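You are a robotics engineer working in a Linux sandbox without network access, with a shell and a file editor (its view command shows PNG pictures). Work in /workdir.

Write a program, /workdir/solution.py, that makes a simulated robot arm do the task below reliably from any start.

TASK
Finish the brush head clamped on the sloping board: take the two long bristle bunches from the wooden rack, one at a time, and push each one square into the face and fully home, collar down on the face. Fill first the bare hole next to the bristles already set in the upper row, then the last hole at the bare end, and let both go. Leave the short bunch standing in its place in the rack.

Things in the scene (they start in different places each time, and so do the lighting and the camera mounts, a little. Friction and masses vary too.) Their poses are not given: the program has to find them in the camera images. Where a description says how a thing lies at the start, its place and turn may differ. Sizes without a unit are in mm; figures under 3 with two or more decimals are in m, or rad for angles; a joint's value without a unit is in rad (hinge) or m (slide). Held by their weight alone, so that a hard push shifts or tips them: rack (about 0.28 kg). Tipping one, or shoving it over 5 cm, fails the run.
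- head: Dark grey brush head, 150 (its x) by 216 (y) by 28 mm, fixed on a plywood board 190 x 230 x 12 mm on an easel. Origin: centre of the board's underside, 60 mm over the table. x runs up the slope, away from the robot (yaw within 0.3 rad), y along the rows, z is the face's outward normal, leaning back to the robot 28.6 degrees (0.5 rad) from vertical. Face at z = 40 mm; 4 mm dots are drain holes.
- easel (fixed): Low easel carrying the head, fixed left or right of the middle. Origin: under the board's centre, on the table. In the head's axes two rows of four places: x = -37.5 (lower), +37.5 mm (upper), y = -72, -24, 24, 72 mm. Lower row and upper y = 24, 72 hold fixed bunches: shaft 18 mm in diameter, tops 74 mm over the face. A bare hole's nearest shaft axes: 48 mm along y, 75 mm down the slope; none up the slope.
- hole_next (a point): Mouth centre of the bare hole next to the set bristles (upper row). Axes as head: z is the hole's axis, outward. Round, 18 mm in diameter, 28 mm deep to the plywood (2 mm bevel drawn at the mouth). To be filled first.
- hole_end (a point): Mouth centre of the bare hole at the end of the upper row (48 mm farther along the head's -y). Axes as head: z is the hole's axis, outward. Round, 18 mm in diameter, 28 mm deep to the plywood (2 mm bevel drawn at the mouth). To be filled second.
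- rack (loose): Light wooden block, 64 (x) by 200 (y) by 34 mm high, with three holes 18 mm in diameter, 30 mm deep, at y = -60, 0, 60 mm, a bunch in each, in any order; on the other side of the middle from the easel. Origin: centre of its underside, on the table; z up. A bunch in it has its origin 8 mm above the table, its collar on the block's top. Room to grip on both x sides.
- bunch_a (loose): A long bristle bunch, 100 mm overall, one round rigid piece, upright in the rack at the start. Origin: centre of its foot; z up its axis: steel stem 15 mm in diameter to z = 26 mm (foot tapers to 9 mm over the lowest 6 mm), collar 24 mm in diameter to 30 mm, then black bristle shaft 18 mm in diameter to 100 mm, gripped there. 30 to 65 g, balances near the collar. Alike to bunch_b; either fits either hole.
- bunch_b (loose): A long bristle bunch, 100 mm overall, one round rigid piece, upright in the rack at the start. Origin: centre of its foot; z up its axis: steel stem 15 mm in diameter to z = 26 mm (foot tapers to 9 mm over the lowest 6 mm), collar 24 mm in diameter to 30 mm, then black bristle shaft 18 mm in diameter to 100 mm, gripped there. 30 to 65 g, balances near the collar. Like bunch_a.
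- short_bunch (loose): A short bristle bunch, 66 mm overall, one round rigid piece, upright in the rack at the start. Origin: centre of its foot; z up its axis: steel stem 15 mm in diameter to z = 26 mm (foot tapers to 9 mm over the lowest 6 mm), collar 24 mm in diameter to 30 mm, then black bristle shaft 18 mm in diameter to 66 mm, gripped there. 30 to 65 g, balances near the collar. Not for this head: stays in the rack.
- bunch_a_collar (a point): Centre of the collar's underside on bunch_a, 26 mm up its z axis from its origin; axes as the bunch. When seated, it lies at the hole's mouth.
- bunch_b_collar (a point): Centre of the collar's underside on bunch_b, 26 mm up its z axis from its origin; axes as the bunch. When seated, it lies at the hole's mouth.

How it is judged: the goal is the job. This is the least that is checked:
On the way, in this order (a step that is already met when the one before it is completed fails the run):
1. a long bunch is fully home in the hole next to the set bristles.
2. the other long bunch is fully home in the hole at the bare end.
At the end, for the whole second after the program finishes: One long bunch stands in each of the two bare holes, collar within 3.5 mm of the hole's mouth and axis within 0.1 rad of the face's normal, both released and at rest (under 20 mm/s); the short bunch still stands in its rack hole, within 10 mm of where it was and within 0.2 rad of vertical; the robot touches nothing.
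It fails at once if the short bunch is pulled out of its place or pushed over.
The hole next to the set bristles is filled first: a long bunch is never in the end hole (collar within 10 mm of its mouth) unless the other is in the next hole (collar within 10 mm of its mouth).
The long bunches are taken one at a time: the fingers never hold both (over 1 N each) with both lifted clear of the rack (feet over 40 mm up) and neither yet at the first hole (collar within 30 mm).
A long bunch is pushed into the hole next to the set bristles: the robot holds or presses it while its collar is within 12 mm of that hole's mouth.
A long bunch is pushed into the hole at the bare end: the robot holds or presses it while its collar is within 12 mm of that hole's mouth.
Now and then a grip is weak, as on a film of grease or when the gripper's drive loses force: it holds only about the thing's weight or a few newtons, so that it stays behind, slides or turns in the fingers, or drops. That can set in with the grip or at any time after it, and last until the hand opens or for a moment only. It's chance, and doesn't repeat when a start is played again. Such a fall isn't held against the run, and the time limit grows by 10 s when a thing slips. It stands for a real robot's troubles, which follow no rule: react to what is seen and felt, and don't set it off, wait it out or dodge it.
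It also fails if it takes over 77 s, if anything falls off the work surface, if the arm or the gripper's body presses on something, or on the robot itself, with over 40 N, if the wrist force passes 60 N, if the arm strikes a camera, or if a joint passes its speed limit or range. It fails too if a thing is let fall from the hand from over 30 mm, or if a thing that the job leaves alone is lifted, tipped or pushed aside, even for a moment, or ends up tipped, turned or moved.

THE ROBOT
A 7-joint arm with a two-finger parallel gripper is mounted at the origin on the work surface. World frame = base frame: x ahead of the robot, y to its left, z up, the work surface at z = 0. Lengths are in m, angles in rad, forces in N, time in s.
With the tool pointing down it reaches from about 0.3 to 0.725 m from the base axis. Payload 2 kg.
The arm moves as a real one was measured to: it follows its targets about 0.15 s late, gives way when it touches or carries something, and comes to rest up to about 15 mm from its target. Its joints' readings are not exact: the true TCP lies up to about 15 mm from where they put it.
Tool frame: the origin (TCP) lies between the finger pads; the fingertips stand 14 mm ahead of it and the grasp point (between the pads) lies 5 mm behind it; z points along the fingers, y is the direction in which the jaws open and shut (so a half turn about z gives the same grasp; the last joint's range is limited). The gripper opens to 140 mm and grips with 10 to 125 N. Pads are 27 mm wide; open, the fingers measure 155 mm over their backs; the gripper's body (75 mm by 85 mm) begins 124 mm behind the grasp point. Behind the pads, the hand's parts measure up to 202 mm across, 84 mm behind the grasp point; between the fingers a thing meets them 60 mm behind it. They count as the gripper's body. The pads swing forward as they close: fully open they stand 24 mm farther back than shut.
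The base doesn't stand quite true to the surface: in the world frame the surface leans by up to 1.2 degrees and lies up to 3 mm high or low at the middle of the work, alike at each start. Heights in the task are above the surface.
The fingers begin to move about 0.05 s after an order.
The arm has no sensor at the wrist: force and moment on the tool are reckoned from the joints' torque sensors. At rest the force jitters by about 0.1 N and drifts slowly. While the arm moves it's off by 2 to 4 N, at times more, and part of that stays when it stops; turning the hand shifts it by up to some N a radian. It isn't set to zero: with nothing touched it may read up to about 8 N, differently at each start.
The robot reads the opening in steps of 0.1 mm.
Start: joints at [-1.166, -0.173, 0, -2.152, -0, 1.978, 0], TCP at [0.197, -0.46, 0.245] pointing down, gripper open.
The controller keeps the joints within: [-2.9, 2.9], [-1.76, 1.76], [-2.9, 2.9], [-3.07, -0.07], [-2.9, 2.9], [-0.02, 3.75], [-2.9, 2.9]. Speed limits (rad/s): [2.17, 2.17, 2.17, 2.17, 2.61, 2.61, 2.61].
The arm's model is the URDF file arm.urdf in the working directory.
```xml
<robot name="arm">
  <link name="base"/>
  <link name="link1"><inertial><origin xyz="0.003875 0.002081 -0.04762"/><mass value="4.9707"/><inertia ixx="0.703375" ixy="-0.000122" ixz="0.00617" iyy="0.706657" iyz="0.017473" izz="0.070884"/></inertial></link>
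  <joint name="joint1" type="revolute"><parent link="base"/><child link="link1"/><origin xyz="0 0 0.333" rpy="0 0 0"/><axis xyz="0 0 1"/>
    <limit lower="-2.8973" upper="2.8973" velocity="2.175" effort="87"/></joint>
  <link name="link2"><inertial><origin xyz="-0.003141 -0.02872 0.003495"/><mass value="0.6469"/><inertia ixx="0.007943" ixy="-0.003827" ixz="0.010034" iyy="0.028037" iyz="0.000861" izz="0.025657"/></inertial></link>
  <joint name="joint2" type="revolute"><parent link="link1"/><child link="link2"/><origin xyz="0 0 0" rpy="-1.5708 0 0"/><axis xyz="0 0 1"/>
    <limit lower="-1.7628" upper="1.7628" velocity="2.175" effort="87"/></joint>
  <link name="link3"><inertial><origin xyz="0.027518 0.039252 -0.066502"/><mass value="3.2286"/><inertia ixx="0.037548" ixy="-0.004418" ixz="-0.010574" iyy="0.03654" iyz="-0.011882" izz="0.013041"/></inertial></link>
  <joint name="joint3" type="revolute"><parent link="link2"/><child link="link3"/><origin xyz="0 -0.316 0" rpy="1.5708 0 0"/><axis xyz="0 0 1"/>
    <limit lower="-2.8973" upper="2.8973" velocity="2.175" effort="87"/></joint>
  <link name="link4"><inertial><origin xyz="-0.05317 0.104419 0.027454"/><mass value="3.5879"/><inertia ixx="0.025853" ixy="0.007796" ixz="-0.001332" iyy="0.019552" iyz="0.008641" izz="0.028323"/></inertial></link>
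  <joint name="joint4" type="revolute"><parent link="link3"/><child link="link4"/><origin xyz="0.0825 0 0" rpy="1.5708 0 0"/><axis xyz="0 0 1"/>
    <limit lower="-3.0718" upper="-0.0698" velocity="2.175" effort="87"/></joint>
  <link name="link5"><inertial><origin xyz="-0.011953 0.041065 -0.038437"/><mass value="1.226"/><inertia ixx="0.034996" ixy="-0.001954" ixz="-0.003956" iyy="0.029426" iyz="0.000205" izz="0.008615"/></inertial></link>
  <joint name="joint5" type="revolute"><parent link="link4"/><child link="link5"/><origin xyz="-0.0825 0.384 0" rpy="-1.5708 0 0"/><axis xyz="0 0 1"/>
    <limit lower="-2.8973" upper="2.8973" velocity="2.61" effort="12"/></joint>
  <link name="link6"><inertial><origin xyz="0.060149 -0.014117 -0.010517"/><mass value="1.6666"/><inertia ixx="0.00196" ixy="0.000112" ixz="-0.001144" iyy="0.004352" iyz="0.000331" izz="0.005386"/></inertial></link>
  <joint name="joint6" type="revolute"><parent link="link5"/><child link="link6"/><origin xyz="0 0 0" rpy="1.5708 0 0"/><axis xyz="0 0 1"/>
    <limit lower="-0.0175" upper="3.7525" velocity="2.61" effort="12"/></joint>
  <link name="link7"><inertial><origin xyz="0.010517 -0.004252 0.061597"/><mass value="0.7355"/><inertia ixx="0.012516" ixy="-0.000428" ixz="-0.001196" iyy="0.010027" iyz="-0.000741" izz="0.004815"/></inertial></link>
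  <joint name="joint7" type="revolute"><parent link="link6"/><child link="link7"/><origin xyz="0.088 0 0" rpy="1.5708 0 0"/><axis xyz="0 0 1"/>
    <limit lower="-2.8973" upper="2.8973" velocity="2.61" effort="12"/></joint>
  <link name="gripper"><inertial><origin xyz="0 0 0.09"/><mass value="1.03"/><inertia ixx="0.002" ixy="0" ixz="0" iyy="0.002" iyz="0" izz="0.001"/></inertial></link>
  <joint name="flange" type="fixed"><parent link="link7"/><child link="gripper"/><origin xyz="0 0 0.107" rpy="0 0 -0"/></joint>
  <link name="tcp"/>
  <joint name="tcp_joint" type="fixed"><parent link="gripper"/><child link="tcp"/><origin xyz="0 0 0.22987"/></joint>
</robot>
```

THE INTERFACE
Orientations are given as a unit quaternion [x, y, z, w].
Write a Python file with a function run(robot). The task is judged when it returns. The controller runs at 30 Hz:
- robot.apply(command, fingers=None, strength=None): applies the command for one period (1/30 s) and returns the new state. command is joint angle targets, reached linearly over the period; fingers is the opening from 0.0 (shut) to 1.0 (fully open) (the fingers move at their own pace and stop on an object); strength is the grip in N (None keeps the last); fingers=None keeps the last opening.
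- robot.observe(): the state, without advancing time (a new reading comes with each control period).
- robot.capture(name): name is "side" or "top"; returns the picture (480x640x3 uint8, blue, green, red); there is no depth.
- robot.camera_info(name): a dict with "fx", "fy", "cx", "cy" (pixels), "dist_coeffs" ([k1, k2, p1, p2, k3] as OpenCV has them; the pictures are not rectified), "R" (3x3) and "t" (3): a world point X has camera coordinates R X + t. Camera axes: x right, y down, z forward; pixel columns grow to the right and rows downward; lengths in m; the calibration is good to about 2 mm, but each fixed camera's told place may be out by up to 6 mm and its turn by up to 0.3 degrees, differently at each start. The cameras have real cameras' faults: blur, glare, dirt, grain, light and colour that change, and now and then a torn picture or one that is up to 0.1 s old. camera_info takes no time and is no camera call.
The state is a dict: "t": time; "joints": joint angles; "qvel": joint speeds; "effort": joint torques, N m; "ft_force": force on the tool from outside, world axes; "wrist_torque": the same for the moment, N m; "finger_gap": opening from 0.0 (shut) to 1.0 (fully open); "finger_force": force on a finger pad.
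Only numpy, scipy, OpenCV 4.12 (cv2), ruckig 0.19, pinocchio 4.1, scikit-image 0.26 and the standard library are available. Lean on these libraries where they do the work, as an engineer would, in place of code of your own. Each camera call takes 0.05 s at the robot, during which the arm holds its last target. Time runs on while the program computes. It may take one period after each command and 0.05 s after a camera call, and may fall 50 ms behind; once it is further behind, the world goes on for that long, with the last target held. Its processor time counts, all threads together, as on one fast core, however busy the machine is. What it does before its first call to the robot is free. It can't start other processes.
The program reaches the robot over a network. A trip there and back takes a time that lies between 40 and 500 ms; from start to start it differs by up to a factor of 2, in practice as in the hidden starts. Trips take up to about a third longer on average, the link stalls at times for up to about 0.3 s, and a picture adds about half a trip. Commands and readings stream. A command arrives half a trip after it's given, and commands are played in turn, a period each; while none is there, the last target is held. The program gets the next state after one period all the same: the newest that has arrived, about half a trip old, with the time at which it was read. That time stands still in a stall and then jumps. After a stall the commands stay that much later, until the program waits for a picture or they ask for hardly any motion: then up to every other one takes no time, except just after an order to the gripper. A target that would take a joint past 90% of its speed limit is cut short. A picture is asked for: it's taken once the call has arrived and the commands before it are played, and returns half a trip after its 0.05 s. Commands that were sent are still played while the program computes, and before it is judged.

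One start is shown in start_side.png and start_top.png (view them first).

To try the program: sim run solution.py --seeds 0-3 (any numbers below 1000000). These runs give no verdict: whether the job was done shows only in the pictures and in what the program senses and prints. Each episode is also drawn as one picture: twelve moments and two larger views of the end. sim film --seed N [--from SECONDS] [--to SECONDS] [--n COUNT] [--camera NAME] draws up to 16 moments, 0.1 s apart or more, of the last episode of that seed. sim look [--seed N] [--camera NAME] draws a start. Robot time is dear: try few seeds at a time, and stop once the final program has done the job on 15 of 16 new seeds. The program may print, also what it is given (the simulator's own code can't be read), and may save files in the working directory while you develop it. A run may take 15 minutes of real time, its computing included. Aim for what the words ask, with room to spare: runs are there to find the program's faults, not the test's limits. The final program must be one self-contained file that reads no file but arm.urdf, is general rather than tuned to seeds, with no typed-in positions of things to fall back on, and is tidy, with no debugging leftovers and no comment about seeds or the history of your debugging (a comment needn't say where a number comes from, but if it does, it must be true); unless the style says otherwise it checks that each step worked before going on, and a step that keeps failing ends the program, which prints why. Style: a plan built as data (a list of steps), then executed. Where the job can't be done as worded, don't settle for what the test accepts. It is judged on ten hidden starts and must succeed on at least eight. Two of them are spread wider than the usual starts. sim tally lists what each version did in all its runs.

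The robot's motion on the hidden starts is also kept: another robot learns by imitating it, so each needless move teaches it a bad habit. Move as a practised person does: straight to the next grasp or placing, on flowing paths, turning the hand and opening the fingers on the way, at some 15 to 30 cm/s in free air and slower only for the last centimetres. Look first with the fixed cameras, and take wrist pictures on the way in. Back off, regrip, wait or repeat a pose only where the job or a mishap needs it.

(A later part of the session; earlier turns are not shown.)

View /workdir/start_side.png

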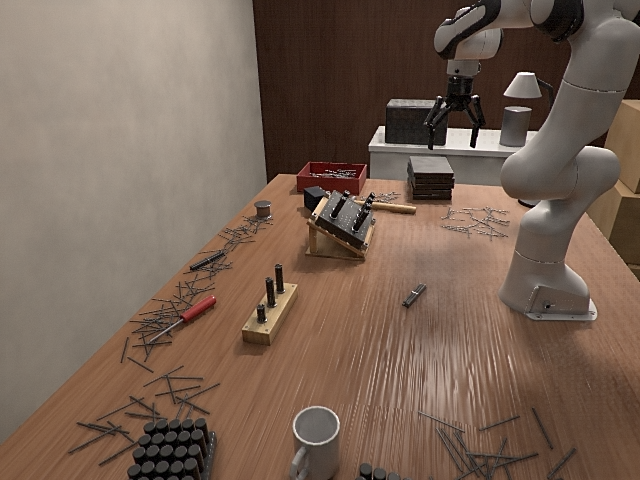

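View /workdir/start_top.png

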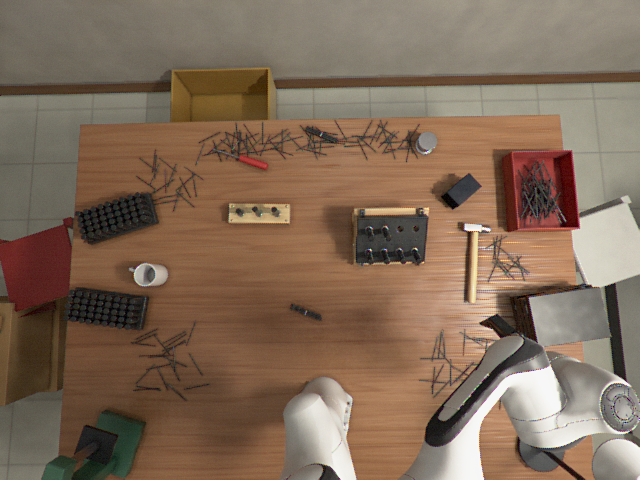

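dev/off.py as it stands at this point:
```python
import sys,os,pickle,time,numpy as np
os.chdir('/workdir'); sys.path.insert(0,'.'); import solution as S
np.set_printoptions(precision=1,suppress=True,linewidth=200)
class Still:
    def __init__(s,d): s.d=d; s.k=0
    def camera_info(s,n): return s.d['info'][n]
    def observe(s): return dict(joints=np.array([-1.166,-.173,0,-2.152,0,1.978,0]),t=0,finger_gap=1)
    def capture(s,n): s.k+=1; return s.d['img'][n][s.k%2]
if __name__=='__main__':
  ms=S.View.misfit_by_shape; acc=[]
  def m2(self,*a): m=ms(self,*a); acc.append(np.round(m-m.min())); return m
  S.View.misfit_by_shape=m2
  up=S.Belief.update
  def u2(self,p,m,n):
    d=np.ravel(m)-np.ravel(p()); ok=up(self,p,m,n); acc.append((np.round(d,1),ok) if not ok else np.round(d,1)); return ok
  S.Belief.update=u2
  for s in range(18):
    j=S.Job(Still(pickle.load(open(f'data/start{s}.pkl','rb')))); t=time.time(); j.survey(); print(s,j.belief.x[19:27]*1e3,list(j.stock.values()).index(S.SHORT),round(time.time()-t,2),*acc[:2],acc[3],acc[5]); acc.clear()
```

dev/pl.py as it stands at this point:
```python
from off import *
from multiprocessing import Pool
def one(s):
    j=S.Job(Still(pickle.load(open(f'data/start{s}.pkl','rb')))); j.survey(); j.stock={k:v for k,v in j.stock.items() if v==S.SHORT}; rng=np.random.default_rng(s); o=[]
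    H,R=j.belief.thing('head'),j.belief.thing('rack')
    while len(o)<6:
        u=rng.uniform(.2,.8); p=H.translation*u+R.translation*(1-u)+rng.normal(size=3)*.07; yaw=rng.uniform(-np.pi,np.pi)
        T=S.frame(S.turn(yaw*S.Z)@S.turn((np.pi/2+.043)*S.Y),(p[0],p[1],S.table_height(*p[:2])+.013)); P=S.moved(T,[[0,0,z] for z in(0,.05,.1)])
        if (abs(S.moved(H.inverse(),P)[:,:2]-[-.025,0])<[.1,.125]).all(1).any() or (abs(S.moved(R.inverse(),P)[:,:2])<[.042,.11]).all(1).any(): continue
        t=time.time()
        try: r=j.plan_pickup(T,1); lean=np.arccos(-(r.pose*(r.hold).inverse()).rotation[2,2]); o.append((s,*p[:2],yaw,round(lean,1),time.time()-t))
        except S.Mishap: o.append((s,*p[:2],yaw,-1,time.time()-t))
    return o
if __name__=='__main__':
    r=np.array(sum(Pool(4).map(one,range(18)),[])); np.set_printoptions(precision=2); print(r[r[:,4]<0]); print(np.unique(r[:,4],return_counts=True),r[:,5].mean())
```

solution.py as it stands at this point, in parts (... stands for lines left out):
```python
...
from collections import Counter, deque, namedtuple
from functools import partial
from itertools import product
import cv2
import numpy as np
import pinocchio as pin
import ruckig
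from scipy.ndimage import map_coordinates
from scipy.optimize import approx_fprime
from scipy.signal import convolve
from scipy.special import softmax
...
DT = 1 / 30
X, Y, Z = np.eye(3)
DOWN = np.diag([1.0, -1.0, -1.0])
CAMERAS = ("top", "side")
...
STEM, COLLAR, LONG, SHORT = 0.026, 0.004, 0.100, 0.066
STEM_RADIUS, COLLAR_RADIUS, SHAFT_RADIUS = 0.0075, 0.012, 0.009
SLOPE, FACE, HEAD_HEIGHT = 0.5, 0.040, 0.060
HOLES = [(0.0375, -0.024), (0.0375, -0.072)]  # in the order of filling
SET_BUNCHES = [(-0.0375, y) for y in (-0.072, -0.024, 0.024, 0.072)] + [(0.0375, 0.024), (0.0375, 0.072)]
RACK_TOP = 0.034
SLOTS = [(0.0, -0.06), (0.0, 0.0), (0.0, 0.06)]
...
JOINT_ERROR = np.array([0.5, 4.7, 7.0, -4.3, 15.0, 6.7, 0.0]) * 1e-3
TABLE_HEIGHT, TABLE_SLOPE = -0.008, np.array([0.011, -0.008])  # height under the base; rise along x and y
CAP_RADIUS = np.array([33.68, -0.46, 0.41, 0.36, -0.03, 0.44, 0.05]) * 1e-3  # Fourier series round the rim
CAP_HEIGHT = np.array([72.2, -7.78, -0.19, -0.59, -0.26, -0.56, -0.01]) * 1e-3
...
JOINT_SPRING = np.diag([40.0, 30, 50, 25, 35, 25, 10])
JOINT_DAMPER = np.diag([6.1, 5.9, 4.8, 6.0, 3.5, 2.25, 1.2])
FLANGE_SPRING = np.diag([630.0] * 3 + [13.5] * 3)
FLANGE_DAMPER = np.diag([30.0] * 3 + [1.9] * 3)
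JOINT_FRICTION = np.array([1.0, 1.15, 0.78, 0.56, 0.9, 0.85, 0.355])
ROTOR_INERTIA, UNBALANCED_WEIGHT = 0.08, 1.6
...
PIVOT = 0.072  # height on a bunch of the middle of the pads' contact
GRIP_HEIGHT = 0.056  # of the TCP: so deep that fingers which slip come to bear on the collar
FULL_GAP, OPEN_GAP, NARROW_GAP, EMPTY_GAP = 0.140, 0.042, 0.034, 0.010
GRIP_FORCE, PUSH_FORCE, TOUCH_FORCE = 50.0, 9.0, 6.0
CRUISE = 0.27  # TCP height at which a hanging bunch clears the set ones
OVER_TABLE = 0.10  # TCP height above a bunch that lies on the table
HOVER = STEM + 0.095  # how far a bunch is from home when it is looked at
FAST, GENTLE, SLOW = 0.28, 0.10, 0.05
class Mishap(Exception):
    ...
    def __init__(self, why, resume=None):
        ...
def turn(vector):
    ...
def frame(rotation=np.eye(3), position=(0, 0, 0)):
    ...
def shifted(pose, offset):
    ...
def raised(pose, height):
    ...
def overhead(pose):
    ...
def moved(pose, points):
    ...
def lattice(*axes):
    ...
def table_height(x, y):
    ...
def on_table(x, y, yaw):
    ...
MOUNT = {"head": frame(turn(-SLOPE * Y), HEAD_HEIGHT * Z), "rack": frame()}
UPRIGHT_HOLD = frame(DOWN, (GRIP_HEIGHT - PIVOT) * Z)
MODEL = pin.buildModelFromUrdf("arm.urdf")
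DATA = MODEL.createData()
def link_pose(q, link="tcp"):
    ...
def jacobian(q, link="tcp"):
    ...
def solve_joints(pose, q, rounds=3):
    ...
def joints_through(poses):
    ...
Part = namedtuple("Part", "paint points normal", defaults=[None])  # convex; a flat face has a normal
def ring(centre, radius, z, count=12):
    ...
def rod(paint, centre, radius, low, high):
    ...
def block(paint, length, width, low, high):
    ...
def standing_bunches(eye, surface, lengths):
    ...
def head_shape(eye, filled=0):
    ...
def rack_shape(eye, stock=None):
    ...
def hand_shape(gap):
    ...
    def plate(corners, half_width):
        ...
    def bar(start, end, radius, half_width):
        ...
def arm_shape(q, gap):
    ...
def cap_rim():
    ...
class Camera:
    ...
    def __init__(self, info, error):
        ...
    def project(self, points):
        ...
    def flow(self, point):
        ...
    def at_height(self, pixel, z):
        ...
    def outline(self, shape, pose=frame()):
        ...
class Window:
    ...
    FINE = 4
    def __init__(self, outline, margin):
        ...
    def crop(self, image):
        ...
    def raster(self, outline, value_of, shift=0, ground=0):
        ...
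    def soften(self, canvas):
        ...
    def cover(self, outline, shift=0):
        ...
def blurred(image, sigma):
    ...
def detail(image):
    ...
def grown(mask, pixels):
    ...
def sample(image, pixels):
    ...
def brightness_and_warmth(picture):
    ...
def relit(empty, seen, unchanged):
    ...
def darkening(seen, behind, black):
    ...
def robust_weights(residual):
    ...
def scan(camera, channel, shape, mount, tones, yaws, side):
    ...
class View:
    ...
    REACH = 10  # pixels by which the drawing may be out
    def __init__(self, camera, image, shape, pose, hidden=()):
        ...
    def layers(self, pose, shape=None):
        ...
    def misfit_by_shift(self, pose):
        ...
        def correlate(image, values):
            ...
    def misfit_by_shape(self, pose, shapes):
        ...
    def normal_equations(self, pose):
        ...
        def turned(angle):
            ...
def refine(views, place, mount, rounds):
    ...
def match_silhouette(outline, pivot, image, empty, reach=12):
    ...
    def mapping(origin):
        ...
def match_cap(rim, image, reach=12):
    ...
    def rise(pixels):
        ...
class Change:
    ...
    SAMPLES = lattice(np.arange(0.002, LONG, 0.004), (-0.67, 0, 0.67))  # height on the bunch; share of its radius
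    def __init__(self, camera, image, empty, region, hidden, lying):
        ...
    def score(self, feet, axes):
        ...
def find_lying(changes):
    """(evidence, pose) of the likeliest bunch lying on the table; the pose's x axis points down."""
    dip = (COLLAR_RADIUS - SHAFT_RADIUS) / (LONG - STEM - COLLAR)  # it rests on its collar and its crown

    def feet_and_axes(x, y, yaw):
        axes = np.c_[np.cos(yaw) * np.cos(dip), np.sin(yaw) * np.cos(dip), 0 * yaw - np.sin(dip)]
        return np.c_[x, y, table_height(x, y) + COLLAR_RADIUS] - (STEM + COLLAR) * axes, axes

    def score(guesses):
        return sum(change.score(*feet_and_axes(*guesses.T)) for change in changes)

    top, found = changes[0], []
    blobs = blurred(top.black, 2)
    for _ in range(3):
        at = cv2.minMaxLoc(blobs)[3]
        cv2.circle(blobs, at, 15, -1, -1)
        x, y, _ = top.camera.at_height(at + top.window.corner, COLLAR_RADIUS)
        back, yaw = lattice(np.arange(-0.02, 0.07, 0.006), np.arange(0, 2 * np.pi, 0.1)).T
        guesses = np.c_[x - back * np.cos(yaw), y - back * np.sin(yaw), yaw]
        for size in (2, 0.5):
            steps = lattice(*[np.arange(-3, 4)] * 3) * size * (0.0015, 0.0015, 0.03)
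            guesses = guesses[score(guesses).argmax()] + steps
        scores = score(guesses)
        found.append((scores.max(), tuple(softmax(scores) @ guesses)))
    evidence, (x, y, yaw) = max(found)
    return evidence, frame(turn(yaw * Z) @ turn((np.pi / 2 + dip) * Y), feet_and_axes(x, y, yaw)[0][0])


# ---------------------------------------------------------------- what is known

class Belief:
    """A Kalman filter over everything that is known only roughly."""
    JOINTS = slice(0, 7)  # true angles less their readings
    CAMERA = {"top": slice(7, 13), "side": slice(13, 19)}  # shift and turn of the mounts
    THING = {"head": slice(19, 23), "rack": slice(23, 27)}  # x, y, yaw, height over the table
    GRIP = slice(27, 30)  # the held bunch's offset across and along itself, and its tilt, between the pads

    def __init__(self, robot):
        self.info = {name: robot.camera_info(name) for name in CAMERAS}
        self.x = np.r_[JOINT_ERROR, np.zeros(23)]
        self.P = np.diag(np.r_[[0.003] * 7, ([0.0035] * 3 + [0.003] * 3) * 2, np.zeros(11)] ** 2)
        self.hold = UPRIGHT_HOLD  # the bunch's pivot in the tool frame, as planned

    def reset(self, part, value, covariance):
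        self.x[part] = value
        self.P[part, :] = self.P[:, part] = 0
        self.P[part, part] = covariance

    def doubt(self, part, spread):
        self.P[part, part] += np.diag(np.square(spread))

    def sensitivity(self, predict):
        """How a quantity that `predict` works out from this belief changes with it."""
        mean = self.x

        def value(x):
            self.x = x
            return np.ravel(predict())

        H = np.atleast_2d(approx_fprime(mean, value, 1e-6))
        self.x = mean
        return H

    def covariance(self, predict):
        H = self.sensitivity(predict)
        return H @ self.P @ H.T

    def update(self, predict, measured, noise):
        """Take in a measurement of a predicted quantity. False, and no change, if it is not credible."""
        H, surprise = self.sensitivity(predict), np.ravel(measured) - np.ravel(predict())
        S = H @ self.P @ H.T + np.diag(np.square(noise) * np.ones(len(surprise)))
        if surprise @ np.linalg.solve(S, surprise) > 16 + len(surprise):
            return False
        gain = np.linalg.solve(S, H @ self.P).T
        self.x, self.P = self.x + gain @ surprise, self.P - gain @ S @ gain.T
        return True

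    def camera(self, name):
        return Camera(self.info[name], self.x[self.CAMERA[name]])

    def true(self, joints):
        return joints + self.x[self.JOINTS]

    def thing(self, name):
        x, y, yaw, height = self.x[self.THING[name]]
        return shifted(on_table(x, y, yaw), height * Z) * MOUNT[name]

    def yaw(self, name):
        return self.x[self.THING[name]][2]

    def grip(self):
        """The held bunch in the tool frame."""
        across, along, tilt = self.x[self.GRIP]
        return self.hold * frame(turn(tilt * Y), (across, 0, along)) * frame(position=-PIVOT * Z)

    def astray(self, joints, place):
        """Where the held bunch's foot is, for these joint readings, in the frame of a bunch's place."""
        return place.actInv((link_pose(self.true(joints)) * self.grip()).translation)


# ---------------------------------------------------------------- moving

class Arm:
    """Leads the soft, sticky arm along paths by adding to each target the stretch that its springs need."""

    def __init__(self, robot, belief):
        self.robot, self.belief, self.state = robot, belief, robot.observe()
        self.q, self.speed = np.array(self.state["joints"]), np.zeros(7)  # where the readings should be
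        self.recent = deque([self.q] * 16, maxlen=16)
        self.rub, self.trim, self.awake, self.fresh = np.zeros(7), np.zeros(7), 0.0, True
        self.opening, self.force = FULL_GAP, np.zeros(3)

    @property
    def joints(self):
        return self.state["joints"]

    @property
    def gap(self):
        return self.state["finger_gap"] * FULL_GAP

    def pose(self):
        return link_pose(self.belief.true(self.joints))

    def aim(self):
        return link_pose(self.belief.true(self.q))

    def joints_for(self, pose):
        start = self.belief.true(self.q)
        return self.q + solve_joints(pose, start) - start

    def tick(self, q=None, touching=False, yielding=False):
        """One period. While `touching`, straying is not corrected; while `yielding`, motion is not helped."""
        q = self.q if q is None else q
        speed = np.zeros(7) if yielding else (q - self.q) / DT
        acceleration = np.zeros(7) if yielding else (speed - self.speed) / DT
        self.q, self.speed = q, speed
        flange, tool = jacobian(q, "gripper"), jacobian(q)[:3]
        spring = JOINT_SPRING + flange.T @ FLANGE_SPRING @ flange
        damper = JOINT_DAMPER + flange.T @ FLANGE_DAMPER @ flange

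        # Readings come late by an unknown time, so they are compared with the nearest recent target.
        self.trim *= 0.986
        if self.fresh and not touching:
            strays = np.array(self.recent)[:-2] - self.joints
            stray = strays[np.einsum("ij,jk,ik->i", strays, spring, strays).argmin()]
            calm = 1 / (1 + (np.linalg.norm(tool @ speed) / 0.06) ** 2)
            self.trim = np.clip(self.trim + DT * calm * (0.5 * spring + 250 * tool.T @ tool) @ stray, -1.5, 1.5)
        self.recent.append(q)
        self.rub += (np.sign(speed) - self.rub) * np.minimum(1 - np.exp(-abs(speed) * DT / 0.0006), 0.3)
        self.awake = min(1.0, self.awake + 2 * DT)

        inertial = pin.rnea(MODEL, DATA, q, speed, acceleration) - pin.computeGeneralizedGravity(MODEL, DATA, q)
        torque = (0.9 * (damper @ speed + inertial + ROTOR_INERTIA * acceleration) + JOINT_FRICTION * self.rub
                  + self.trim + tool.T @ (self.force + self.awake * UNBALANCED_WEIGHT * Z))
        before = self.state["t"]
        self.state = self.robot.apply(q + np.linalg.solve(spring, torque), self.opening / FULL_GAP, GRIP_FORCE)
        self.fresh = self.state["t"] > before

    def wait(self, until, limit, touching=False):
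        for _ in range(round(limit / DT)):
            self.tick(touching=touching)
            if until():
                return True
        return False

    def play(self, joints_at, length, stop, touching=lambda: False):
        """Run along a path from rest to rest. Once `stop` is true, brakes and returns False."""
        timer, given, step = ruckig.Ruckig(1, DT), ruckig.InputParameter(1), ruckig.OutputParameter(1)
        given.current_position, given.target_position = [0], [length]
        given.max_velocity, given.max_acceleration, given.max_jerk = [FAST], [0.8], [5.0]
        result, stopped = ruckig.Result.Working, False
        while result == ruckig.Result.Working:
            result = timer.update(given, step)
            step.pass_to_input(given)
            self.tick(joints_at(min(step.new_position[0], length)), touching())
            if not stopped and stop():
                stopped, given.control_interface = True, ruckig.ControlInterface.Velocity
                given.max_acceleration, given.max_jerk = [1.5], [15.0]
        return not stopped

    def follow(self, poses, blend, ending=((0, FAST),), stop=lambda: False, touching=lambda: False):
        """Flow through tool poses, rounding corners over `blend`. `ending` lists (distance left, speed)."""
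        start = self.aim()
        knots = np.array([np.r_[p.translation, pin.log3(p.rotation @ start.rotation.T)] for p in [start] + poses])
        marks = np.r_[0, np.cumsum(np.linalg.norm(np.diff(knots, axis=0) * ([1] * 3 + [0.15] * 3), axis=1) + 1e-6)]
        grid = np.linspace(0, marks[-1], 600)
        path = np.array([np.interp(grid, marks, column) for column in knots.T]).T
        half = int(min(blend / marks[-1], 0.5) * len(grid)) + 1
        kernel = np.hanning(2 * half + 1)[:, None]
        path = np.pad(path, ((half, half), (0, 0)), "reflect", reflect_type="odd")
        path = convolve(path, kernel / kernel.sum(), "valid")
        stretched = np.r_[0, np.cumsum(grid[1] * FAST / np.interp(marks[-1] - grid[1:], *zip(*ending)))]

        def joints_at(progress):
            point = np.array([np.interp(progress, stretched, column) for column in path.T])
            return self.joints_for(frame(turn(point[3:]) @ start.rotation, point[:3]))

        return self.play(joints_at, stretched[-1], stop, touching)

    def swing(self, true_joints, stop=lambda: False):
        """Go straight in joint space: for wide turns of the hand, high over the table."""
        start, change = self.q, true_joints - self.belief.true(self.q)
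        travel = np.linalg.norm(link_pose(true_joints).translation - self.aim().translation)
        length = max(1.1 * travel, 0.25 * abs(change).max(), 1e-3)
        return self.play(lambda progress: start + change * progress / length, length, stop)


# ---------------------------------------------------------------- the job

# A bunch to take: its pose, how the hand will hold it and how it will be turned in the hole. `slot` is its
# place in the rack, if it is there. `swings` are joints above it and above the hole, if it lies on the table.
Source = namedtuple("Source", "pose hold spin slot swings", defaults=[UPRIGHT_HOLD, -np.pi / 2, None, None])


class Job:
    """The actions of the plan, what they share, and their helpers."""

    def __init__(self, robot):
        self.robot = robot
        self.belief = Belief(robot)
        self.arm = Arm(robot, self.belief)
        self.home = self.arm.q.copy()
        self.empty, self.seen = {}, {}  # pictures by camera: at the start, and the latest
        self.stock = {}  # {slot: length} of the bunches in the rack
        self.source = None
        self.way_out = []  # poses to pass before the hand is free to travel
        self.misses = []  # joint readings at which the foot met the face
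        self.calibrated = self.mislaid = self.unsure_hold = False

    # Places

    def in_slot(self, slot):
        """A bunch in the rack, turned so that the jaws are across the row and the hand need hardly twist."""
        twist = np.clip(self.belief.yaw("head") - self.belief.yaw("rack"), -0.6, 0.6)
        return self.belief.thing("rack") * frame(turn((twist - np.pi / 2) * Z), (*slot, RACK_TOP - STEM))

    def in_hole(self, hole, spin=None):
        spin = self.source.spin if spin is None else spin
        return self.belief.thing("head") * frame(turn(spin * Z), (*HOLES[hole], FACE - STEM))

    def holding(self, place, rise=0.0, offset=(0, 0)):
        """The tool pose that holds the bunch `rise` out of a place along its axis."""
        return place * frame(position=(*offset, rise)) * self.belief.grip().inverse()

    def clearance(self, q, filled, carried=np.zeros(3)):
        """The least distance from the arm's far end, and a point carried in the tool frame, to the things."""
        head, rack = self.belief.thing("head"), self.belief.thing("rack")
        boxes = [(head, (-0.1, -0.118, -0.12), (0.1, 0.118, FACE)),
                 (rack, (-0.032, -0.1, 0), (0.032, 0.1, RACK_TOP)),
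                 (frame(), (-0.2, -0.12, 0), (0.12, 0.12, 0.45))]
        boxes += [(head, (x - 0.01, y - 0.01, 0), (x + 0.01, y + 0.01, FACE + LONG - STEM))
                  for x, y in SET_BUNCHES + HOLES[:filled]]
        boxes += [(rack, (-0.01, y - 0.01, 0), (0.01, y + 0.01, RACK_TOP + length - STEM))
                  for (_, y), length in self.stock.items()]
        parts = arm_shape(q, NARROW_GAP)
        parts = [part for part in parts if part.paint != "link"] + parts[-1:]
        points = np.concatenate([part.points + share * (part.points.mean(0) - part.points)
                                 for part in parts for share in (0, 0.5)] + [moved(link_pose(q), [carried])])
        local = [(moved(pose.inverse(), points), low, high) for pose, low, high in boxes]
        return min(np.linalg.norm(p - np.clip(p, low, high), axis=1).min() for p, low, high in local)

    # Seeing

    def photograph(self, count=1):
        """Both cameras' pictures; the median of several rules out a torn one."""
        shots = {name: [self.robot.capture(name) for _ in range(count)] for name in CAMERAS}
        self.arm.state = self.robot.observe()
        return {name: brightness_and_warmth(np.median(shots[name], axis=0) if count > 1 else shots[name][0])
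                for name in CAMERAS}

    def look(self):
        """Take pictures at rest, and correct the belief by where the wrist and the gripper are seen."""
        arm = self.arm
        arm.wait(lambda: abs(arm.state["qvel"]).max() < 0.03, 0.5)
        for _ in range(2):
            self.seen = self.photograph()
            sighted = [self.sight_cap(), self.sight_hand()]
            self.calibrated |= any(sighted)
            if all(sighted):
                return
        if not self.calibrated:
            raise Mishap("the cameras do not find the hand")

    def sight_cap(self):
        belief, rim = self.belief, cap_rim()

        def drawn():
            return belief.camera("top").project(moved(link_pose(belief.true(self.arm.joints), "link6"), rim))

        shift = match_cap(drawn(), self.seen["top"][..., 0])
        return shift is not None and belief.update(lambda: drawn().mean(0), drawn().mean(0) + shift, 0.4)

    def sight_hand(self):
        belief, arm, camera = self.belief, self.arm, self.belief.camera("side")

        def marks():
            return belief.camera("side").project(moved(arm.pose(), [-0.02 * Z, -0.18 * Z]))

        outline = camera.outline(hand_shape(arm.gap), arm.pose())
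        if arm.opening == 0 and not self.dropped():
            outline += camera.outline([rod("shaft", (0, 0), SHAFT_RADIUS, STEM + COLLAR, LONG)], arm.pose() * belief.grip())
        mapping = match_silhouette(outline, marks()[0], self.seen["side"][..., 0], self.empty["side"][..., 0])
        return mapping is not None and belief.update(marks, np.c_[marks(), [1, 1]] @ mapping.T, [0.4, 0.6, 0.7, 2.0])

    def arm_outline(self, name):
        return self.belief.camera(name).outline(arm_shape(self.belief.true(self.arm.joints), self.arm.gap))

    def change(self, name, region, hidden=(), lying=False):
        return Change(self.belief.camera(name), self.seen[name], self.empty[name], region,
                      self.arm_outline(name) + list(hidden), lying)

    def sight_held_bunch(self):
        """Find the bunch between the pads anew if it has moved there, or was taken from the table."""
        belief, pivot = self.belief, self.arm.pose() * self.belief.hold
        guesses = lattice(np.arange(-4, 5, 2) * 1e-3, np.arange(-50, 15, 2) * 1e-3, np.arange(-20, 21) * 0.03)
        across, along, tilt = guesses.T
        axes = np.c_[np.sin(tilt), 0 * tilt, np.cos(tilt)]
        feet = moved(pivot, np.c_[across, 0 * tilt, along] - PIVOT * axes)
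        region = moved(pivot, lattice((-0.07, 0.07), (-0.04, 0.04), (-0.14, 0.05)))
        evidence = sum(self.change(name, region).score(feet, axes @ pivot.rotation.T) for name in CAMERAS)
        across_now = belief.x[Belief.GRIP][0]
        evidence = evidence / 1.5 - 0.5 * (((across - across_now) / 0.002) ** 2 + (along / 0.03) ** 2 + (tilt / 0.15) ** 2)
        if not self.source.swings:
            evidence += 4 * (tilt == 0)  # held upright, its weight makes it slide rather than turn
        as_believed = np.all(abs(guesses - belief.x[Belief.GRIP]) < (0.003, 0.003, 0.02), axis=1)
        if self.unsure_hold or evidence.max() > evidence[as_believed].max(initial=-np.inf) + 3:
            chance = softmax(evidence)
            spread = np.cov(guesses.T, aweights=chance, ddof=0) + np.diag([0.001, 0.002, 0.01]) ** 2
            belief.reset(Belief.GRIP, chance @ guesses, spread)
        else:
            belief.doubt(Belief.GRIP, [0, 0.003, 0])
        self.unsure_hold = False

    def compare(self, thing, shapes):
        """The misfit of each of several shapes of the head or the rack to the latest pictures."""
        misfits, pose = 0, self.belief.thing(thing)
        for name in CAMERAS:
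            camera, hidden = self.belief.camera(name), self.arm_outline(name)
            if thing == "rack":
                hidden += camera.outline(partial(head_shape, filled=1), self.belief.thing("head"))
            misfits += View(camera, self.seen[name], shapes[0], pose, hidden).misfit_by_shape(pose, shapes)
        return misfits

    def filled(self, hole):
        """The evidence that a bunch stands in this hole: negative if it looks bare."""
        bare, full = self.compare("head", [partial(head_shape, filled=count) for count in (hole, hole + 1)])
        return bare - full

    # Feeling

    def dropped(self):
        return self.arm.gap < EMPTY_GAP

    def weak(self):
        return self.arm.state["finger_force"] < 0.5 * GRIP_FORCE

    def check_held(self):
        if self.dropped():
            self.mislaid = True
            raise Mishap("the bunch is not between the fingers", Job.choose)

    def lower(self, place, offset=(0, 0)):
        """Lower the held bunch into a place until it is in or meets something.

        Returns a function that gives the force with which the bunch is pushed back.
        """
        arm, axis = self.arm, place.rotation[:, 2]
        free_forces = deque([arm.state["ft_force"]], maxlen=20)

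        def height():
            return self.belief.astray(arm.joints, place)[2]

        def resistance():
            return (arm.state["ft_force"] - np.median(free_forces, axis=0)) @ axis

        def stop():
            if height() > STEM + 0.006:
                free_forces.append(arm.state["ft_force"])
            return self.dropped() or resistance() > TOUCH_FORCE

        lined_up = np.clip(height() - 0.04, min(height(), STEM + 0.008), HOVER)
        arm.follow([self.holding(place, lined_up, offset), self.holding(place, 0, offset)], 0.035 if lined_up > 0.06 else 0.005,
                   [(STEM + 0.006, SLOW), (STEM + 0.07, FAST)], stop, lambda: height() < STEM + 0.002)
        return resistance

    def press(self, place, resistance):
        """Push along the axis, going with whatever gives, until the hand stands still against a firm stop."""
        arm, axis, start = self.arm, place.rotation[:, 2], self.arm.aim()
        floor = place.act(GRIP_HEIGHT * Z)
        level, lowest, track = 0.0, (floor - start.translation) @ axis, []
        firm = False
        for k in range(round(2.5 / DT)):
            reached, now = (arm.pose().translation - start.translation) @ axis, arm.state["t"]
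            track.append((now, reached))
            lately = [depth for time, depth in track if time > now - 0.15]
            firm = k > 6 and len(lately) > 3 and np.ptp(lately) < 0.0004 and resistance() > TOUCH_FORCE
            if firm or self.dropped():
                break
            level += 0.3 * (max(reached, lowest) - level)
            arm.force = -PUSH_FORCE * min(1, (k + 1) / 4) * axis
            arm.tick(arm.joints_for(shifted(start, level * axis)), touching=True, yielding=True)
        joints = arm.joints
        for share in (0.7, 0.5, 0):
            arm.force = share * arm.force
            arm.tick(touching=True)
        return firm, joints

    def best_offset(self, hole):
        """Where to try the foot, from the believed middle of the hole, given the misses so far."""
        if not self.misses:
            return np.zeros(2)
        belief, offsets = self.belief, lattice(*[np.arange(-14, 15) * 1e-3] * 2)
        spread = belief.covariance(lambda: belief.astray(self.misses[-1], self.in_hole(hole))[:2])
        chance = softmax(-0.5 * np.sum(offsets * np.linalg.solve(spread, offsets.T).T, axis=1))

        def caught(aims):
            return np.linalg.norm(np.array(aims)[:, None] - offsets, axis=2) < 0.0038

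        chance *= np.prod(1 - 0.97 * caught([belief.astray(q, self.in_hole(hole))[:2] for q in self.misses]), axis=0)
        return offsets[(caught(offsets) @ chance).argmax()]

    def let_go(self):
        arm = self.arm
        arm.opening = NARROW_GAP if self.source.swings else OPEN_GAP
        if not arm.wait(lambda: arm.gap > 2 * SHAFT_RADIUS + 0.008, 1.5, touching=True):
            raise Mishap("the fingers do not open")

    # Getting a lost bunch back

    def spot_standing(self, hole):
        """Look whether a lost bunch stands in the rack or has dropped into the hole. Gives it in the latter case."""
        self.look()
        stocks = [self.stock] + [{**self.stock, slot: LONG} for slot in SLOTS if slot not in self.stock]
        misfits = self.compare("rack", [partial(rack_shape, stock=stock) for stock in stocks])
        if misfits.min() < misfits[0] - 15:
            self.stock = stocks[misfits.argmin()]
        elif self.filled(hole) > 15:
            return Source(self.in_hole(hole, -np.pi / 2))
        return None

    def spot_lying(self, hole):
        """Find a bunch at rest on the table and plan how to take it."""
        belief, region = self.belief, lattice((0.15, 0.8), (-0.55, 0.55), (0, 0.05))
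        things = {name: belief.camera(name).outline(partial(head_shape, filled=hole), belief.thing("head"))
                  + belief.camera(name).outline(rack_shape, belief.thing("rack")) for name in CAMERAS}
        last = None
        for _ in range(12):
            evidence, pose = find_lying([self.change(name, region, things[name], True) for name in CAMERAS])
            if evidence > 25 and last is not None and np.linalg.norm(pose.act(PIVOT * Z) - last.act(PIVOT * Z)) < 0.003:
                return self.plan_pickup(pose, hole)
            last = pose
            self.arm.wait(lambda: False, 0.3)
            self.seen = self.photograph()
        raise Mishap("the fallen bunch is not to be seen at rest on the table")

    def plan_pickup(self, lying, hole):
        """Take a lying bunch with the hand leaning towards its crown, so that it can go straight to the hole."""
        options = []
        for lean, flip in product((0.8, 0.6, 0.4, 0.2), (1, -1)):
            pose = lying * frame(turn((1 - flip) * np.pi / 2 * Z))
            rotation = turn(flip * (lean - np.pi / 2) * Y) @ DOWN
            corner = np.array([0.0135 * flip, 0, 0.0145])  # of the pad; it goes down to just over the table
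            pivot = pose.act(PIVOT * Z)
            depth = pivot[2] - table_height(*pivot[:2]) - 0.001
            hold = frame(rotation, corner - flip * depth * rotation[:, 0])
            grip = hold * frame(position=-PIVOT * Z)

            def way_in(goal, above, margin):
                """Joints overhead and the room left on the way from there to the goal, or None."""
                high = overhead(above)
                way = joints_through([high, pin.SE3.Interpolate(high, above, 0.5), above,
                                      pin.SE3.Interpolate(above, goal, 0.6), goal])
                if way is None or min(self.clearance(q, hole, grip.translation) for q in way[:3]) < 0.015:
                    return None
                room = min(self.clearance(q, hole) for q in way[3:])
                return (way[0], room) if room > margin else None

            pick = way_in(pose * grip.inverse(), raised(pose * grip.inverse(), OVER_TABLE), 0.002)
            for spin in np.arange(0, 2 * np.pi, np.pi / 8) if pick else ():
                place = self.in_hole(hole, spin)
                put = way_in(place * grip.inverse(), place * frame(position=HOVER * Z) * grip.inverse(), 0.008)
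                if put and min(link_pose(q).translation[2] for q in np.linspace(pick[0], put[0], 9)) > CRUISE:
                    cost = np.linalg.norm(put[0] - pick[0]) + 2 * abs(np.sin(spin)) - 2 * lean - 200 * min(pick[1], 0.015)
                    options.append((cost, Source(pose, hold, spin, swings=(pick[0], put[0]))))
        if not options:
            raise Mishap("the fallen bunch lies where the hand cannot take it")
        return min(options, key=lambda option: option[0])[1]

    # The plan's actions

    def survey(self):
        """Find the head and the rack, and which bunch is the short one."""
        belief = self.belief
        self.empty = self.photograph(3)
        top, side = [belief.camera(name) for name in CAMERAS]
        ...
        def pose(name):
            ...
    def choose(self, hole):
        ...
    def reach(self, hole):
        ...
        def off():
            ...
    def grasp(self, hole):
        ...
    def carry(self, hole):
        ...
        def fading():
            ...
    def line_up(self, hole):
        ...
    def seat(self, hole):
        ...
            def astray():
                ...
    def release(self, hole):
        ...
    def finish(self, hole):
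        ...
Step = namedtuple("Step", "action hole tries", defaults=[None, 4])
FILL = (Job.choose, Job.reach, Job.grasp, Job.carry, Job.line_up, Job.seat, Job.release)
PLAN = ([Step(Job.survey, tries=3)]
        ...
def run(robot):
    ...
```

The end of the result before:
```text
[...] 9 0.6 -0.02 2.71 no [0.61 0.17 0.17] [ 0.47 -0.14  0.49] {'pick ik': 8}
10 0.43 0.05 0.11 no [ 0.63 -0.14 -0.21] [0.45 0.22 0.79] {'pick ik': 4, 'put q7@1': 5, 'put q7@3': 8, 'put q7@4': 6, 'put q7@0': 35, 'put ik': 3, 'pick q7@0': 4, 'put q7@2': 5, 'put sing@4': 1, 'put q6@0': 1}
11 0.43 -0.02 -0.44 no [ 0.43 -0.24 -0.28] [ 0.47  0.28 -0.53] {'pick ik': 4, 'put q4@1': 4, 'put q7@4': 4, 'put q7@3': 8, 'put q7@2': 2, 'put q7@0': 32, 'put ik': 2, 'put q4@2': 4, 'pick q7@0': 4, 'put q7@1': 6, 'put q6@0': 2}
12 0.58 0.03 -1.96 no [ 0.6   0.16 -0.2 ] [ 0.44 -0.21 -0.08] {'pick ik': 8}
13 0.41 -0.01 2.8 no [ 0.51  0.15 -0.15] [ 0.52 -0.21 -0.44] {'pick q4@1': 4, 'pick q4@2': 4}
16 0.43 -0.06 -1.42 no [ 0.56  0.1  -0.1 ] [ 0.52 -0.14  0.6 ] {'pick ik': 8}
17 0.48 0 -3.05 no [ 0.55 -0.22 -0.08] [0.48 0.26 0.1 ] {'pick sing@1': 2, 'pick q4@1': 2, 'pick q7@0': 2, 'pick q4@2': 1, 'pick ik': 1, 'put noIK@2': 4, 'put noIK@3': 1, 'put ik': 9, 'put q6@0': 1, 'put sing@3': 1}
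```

```bash
cd /workdir/dev && cat > pl4.py <<'E'
from off import *
np.set_printoptions(precision=2)
jt=S.joints_through
def j2(p):
    r=jt(p)
    if r is not None: print('\n  ','pick' if p[-1].translation[2]<.05 else 'put',r[0],p[-1].rotation[:,2],end=' ')
    return r
S.joints_through=j2
for s,x,y,yaw in((3,.5,.08,-1.3),(6,.48,0,2.4),(12,.58,.03,-1.96),(16,.43,-.06,-1.42),(17,.48,0,-3.05)):
    j=S.Job(Still(pickle.load(open(f'data/start{s}.pkl','rb')))); j.survey(); j.stock={k:v for k,v in j.stock.items() if v==S.SHORT}
    T=S.frame(S.turn(yaw*S.Z)@S.turn((np.pi/2+.043)*S.Y),(x,y,S.table_height(x,y)+.013)); print('\n',s)
    cl=j.clearance
    def c2(*a): r=cl(*a); print('%.0f'%(r*1e3),end=' '); return r
    j.clearance=c2
    try: j.plan_pickup(T,1); r='OK'
    except S.Mishap as e: r='no'
E
OMP_NUM_THREADS=1 python pl4.py
```

```text

 3

   pick [-0.4   0.23 -0.   -1.67  0.65  1.34  0.87] [-0.2   0.72 -0.67] 162 62 12 
   pick [-0.4   0.23 -0.   -1.67  0.65  1.34 -2.27] [-0.2   0.72 -0.67] 162 62 12 
   pick [-0.31  0.14 -0.   -1.7   0.53  1.47  0.94] [-0.16  0.58 -0.8 ] 163 61 12 
   pick [-0.31  0.14 -0.   -1.7   0.53  1.47 -2.2 ] [-0.16  0.58 -0.8 ] 163 61 12 
   pick [-0.22  0.03 -0.   -1.79  0.39  1.6   1.03] [-0.11  0.41 -0.9 ] 164 62 12 
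   pick [-0.22  0.03 -0.   -1.79  0.39  1.6  -2.11] [-0.11  0.41 -0.9 ] 164 62 12 
   pick [-0.1  -0.07 -0.   -1.87  0.23  1.71  1.16] [-0.06  0.23 -0.97] 166 63 12 
   pick [-0.1  -0.07 -0.   -1.87  0.23  1.71 -1.99] [-0.06  0.23 -0.97] 166 63 12 
 6

   pick [ 0.66 -0.71  0.   -2.69 -0.92  1.97 -1.36] [ 0.55 -0.5  -0.67] 38 9 34 
   pick [ 0.66 -0.71  0.   -2.69 -0.92  1.97  1.78] [ 0.55 -0.5  -0.67] 38 9 34 
   pick [ 0.5  -0.7   0.   -2.61 -0.69  2.04 -1.62] [ 0.44 -0.41 -0.8 ] 76 31 54 68 42 
   put [-1.16  0.32 -0.   -1.91  1.31  1.58 -2.62] [ 0.83  0.52 -0.21] 81 59 43 25 2 
   put [-1.12  0.32 -0.   -1.8   1.05  1.43 -2.74] [ 0.61  0.72 -0.34] 88 55 43 30 22 
   put [-0.38  0.19  0.   -1.59 -0.44  1.49  2.57] [-0.41 -0.29 -0.86] 111 73 43 13 2 
   put [-0.28  0.2   0.   -1.68 -0.68  1.71  2.48] [-0.28 -0.57 -0.77] 83 60 43 17 0 
   put [-0.24  0.04  0.   -2.01 -0.97  1.99  2.49] [-0.06 -0.77 -0.64] 77 57 43 21 0 
   pick [ 0.5  -0.7   0.   -2.61 -0.69  2.04  1.53] [ 0.44 -0.41 -0.8 ] 76 31 54 68 42 
   put [-0.38  0.19  0.   -1.59 -0.44  1.49 -0.57] [-0.41 -0.29 -0.86] 111 73 43 13 2 
   put [-0.28  0.2   0.   -1.68 -0.68  1.71 -0.66] [-0.28 -0.57 -0.77] 83 60 43 17 0 
   put [-0.24  0.04  0.   -2.01 -0.97  1.99 -0.66] [-0.06 -0.77 -0.64] 77 57 43 21 0 
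   put [-0.29 -0.16  0.   -2.34 -1.39  2.27 -0.57] [ 0.21 -0.85 -0.49] 78 58 43 27 7 
   put [-0.43 -0.28  0.   -2.55 -2.01  2.52 -0.34] [ 0.49 -0.8  -0.33] 80 59 43 21 0 
   put [-0.75 -0.28 -0.   -2.68  2.63  2.37  0.52] [ 0.92 -0.39 -0.12] 40 40 40 13 0 
   put [-1.   -0.12 -0.   -2.58  2.04  2.04  0.59] [ 0.99 -0.07 -0.09] 82 60 43 14 0 
   put [-1.14  0.1  -0.   -2.29  1.62  1.79  0.56] [ 0.96  0.24 -0.12] 82 60 43 18 0 
   put [-1.16  0.32 -0.   -1.91  1.31  1.58  0.52] [ 0.83  0.52 -0.21] 81 59 43 25 2 
   put [-1.12  0.32 -0.   -1.8   1.05  1.43  0.4 ] [ 0.61  0.72 -0.34] 88 55 43 30 22 
   pick [ 0.36 -0.64  0.   -2.51 -0.44  2.03 -1.87] [ 0.32 -0.29 -0.9 ] 116 62 72 76 52 
   put [-1.19  0.47 -0.   -1.84  1.38  1.4  -2.69] [ 0.8   0.59 -0.03] 82 59 43 23 0 
   put [-1.14  0.41 -0.   -1.8   1.1   1.27 -2.81] [ 0.56  0.81 -0.17] 101 60 43 30 21 
   put [-0.22  0.22  0.   -1.72 -0.78  1.55  2.57] [-0.42 -0.63 -0.65] 105 70 43 14 0 
   put [-0.16  0.18  0.   -1.9  -1.08  1.78  2.59] [-0.18 -0.84 -0.51] 80 59 43 14 0 
   pick [ 0.36 -0.64  0.   -2.51 -0.44  2.03  1.27] [ 0.32 -0.29 -0.9 ] 116 62 72 76 52 
   put [-0.22  0.22  0.   -1.72 -0.78  1.55 -0.57] [-0.42 -0.63 -0.65] 105 70 43 14 0 
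   put [-0.16  0.18  0.   -1.9  -1.08  1.78 -0.55] [-0.18 -0.84 -0.51] 80 59 43 14 0 
   put [-0.17 -0.03  0.   -2.29 -1.48  2.01 -0.41] [ 0.12 -0.94 -0.33] 81 59 43 21 7 
   put [-0.28 -0.18  0.   -2.57 -2.05  2.18 -0.18] [ 0.43 -0.89 -0.16] 82 60 43 14 0 
   put [-0.48 -0.23  0.   -2.73 -2.77  2.19  0.13] [ 0.71 -0.71 -0.02] 46 46 43 14 0 
   put [-1.05  0.04 -0.   -2.59  2.15  1.75  0.42] [ 0.99 -0.07  0.11] 85 61 43 13 0 
   put [-1.18  0.26 -0.   -2.25  1.7   1.57  0.43] [0.96 0.28 0.07] 84 61 43 16 0 
   put [-1.19  0.47 -0.   -1.84  1.38  1.4   0.45] [ 0.8   0.59 -0.03] 82 59 43 23 0 
   put [-1.14  0.41 -0.   -1.8   1.1   1.27  0.33] [ 0.56  0.81 -0.17] 101 60 43 30 21 
   pick [ 0.23 -0.54  0.   -2.38 -0.22  1.96 -2.1 ] [ 0.18 -0.16 -0.97] 159 103 95 78 63 
   put [-1.19  0.6  -0.   -1.81  1.44  1.23 -2.76] [0.75 0.64 0.16] 82 57 43 10 0 
   put [-0.1   0.31  0.   -1.82 -1.15  1.59  2.67] [-0.3  -0.89 -0.35] 86 62 43 7 0 
   pick [ 0.23 -0.54  0.   -2.38 -0.22  1.96  1.05] [ 0.18 -0.16 -0.97] 159 103 95 78 63 
   put [-0.1   0.31  0.   -1.82 -1.15  1.59 -0.47] [-0.3  -0.89 -0.35] 86 62 43 7 0 
   put [-0.09  0.14  0.   -2.21 -1.53  1.77 -0.29] [ 0.02 -0.99 -0.17] 84 60 43 10 0 
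   put [-0.17 -0.    0.   -2.54 -2.04  1.85 -0.07] [ 0.36 -0.93  0.02] 85 61 43 7 0 
   put [-0.39 -0.04  0.   -2.75 -2.67  1.78  0.16] [ 0.65 -0.74  0.17] 68 61 43 6 0 
   put [-1.07  0.24 -0.   -2.55  2.21  1.46  0.28] [ 0.95 -0.07  0.31] 87 62 43 8 0 
   put [-1.18  0.45 -0.   -2.17  1.76  1.37  0.34] [0.91 0.31 0.27] 86 61 43 7 0 
   put [-1.19  0.6  -0.   -1.81  1.44  1.23  0.38] [0.75 0.64 0.16] 82 57 43 10 0 
 12

   pick [-0.51 -0.05 -0.   -2.07  0.86  1.78  1.15] [ 0.28  0.69 -0.67] 157 81 13 
   pick [-0.51 -0.05 -0.   -2.07  0.86  1.78 -1.99] [ 0.28  0.69 -0.67] 157 81 13 
   pick [-0.4  -0.09 -0.   -2.04  0.68  1.86  1.33] [ 0.23  0.55 -0.8 ] 157 81 13 
   pick [-0.4  -0.09 -0.   -2.04  0.68  1.86 -1.81] [ 0.23  0.55 -0.8 ] 157 81 13 
   pick [-0.29 -0.11 -0.   -1.99  0.47  1.89  1.52] [ 0.16  0.4  -0.9 ] 157 82 13 
   pick [-0.29 -0.11 -0.   -1.99  0.47  1.89 -1.62] [ 0.16  0.4  -0.9 ] 157 82 13 
   pick [-0.18 -0.08 -0.   -1.92  0.25  1.88  1.71] [ 0.09  0.22 -0.97] 159 83 13 
   pick [-0.18 -0.08 -0.   -1.92  0.25  1.88 -1.43] [ 0.09  0.22 -0.97] 159 83 13 
 16

   pick [-0.7   0.22 -0.   -1.66  0.55  1.24  0.73] [-0.11  0.74 -0.67] 185 110 44 9 1 
   pick [-0.7   0.22 -0.   -1.66  0.55  1.24 -2.41] [-0.11  0.74 -0.67] 185 110 44 9 1 
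   pick [-0.62  0.06 -0.   -1.78  0.45  1.39  0.78] [-0.09  0.59 -0.8 ] 185 111 44 9 0 
   pick [-0.62  0.06 -0.   -1.78  0.45  1.39 -2.36] [-0.09  0.59 -0.8 ] 185 111 44 9 0 
   pick [-0.53 -0.08 -0.   -1.9   0.34  1.53  0.86] [-0.06  0.42 -0.9 ] 186 111 45 9 0 
   pick [-0.53 -0.08 -0.   -1.9   0.34  1.53 -2.29] [-0.06  0.42 -0.9 ] 186 111 45 9 0 
   pick [-0.42 -0.21 -0.   -2.02  0.21  1.67  0.97] [-0.04  0.24 -0.97] 187 112 45 8 0 
   pick [-0.42 -0.21 -0.   -2.02  0.21  1.67 -2.17] [-0.04  0.24 -0.97] 187 112 45 8 0 
 17

   pick [-0.03 -0.7  -0.   -2.51  0.03  2.05 -0.14] [ 0.24  0.02 -0.97] 127 62 54 54 55 
   put [-0.06  0.27  0.   -1.73 -0.79  1.31 -0.43] [-0.56 -0.66 -0.51] 108 72 43 6 0 
   put [ 0.05  0.22  0.   -1.93 -1.07  1.48 -0.39] [-0.3  -0.89 -0.35] 84 60 43 7 0 
   put [ 0.1   0.03  0.   -2.34 -1.4   1.63 -0.25] [ 0.02 -0.99 -0.17] 85 61 43 10 0 
   put [ 0.07 -0.13  0.   -2.7  -1.83  1.71 -0.09] [ 0.35 -0.94  0.02] 86 61 43 7 0 
   put [-0.14 -0.11  0.   -2.84 -2.43  1.71  0.09] [ 0.65 -0.74  0.17] 64 45 25 6 0 
   put [-1.07  0.07 -0.   -2.84  2.2   1.39  0.19] [ 0.95 -0.07  0.31] 43 49 43 8 0 
   put [-1.21  0.26 -0.   -2.47  1.71  1.34  0.22] [0.91 0.31 0.27] 88 62 43 7 0 
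   put [-1.2   0.44 -0.   -2.06  1.4   1.24  0.28] [0.75 0.64 0.16] 87 62 43 10 1 
   put [-1.13  0.52 -0.   -1.78  1.13  1.12  0.27] [0.49 0.87 0.  ] 87 57 43 28 20
```

```bash
cd /workdir && python - <<'E'
s=open('solution.py').read()
old=s[s.index("    def plan_pickup"):s.index("    # The plan's actions")]
new='''    def plan_pickup(self, lying, hole):
        """Take a lying bunch with the hand leaning towards its crown, so that it can go straight to the hole."""
        def way_in(goal, above, foot, margin):
            """Joints overhead and the room left at the goal, or None if the way there is not free."""
            high, between = overhead(above), pin.SE3.Interpolate
            way = joints_through([high, between(high, above, 0.5), above, between(above, goal, 0.6), goal])
            if way is None or min(self.clearance(q, hole, foot) for q in way[:3]) < 0.008:
                return None
            room = min(self.clearance(q, hole) for q in way[3:])
            return (way[0], room) if room > margin else None

        options = []
        for lean, flip in product((0.8, 0.6, 0.4, 0.2), (1, -1)):
            pose = lying * frame(turn((1 - flip) * np.pi / 2 * Z))
            rotation = turn(flip * (lean - np.pi / 2) * Y) @ DOWN
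            corner = np.array([0.0135 * flip, 0, 0.0145])  # of the pad; it goes down to just over the table
            pivot = pose.act(PIVOT * Z)
            depth = pivot[2] - table_height(*pivot[:2]) - 0.001
            hold = frame(rotation, corner - flip * depth * rotation[:, 0])
            foot, tool = hold.act(-PIVOT * Z), frame(position=PIVOT * Z) * hold.inverse()
            pick = way_in(pose * tool, raised(pose * tool, OVER_TABLE), foot, 0.002)
            for spin in np.arange(0, 2 * np.pi, np.pi / 8) if pick else ():
                place = self.in_hole(hole, spin)
                put = way_in(place * tool, place * frame(position=HOVER * Z) * tool, foot, 0.005)
                if put:
                    cost = np.linalg.norm(put[0] - pick[0]) + 2 * abs(np.sin(spin)) - 2 * lean
                    cost -= 200 * (min(pick[1], 0.015) + min(put[1], 0.015))
                    options.append((cost, foot, Source(pose, hold, spin, swings=(pick[0], put[0]))))
        for _, foot, source in sorted(options, key=lambda option: option[0]):
            swing = np.linspace(*source.swings, 12)
            if all(link_pose(q).translation[2] > 0.18 and self.clearance(q, hole, foot) > 0.03 for q in swing):
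                return source
        raise Mishap("the fallen bunch lies where the hand cannot take it")

'''
s=s.replace(old,new)
open('solution.py','w').write(s)
E
cd dev; OMP_NUM_THREADS=1 python pl.py | tail -1; awk 'length>120{print FILENAME": "FNR": "length}' ../solution.py
```

```text
(array([-1. ,  0.2,  0.4,  0.6,  0.8]), array([36, 12, 11, 25, 24])) 1.445972290303972
../solution.py: 552: 125
../solution.py: 856: 124
../solution.py: 877: 123
../solution.py: 937: 128
../solution.py: 1056: 122
../solution.py: 1138: 121
```

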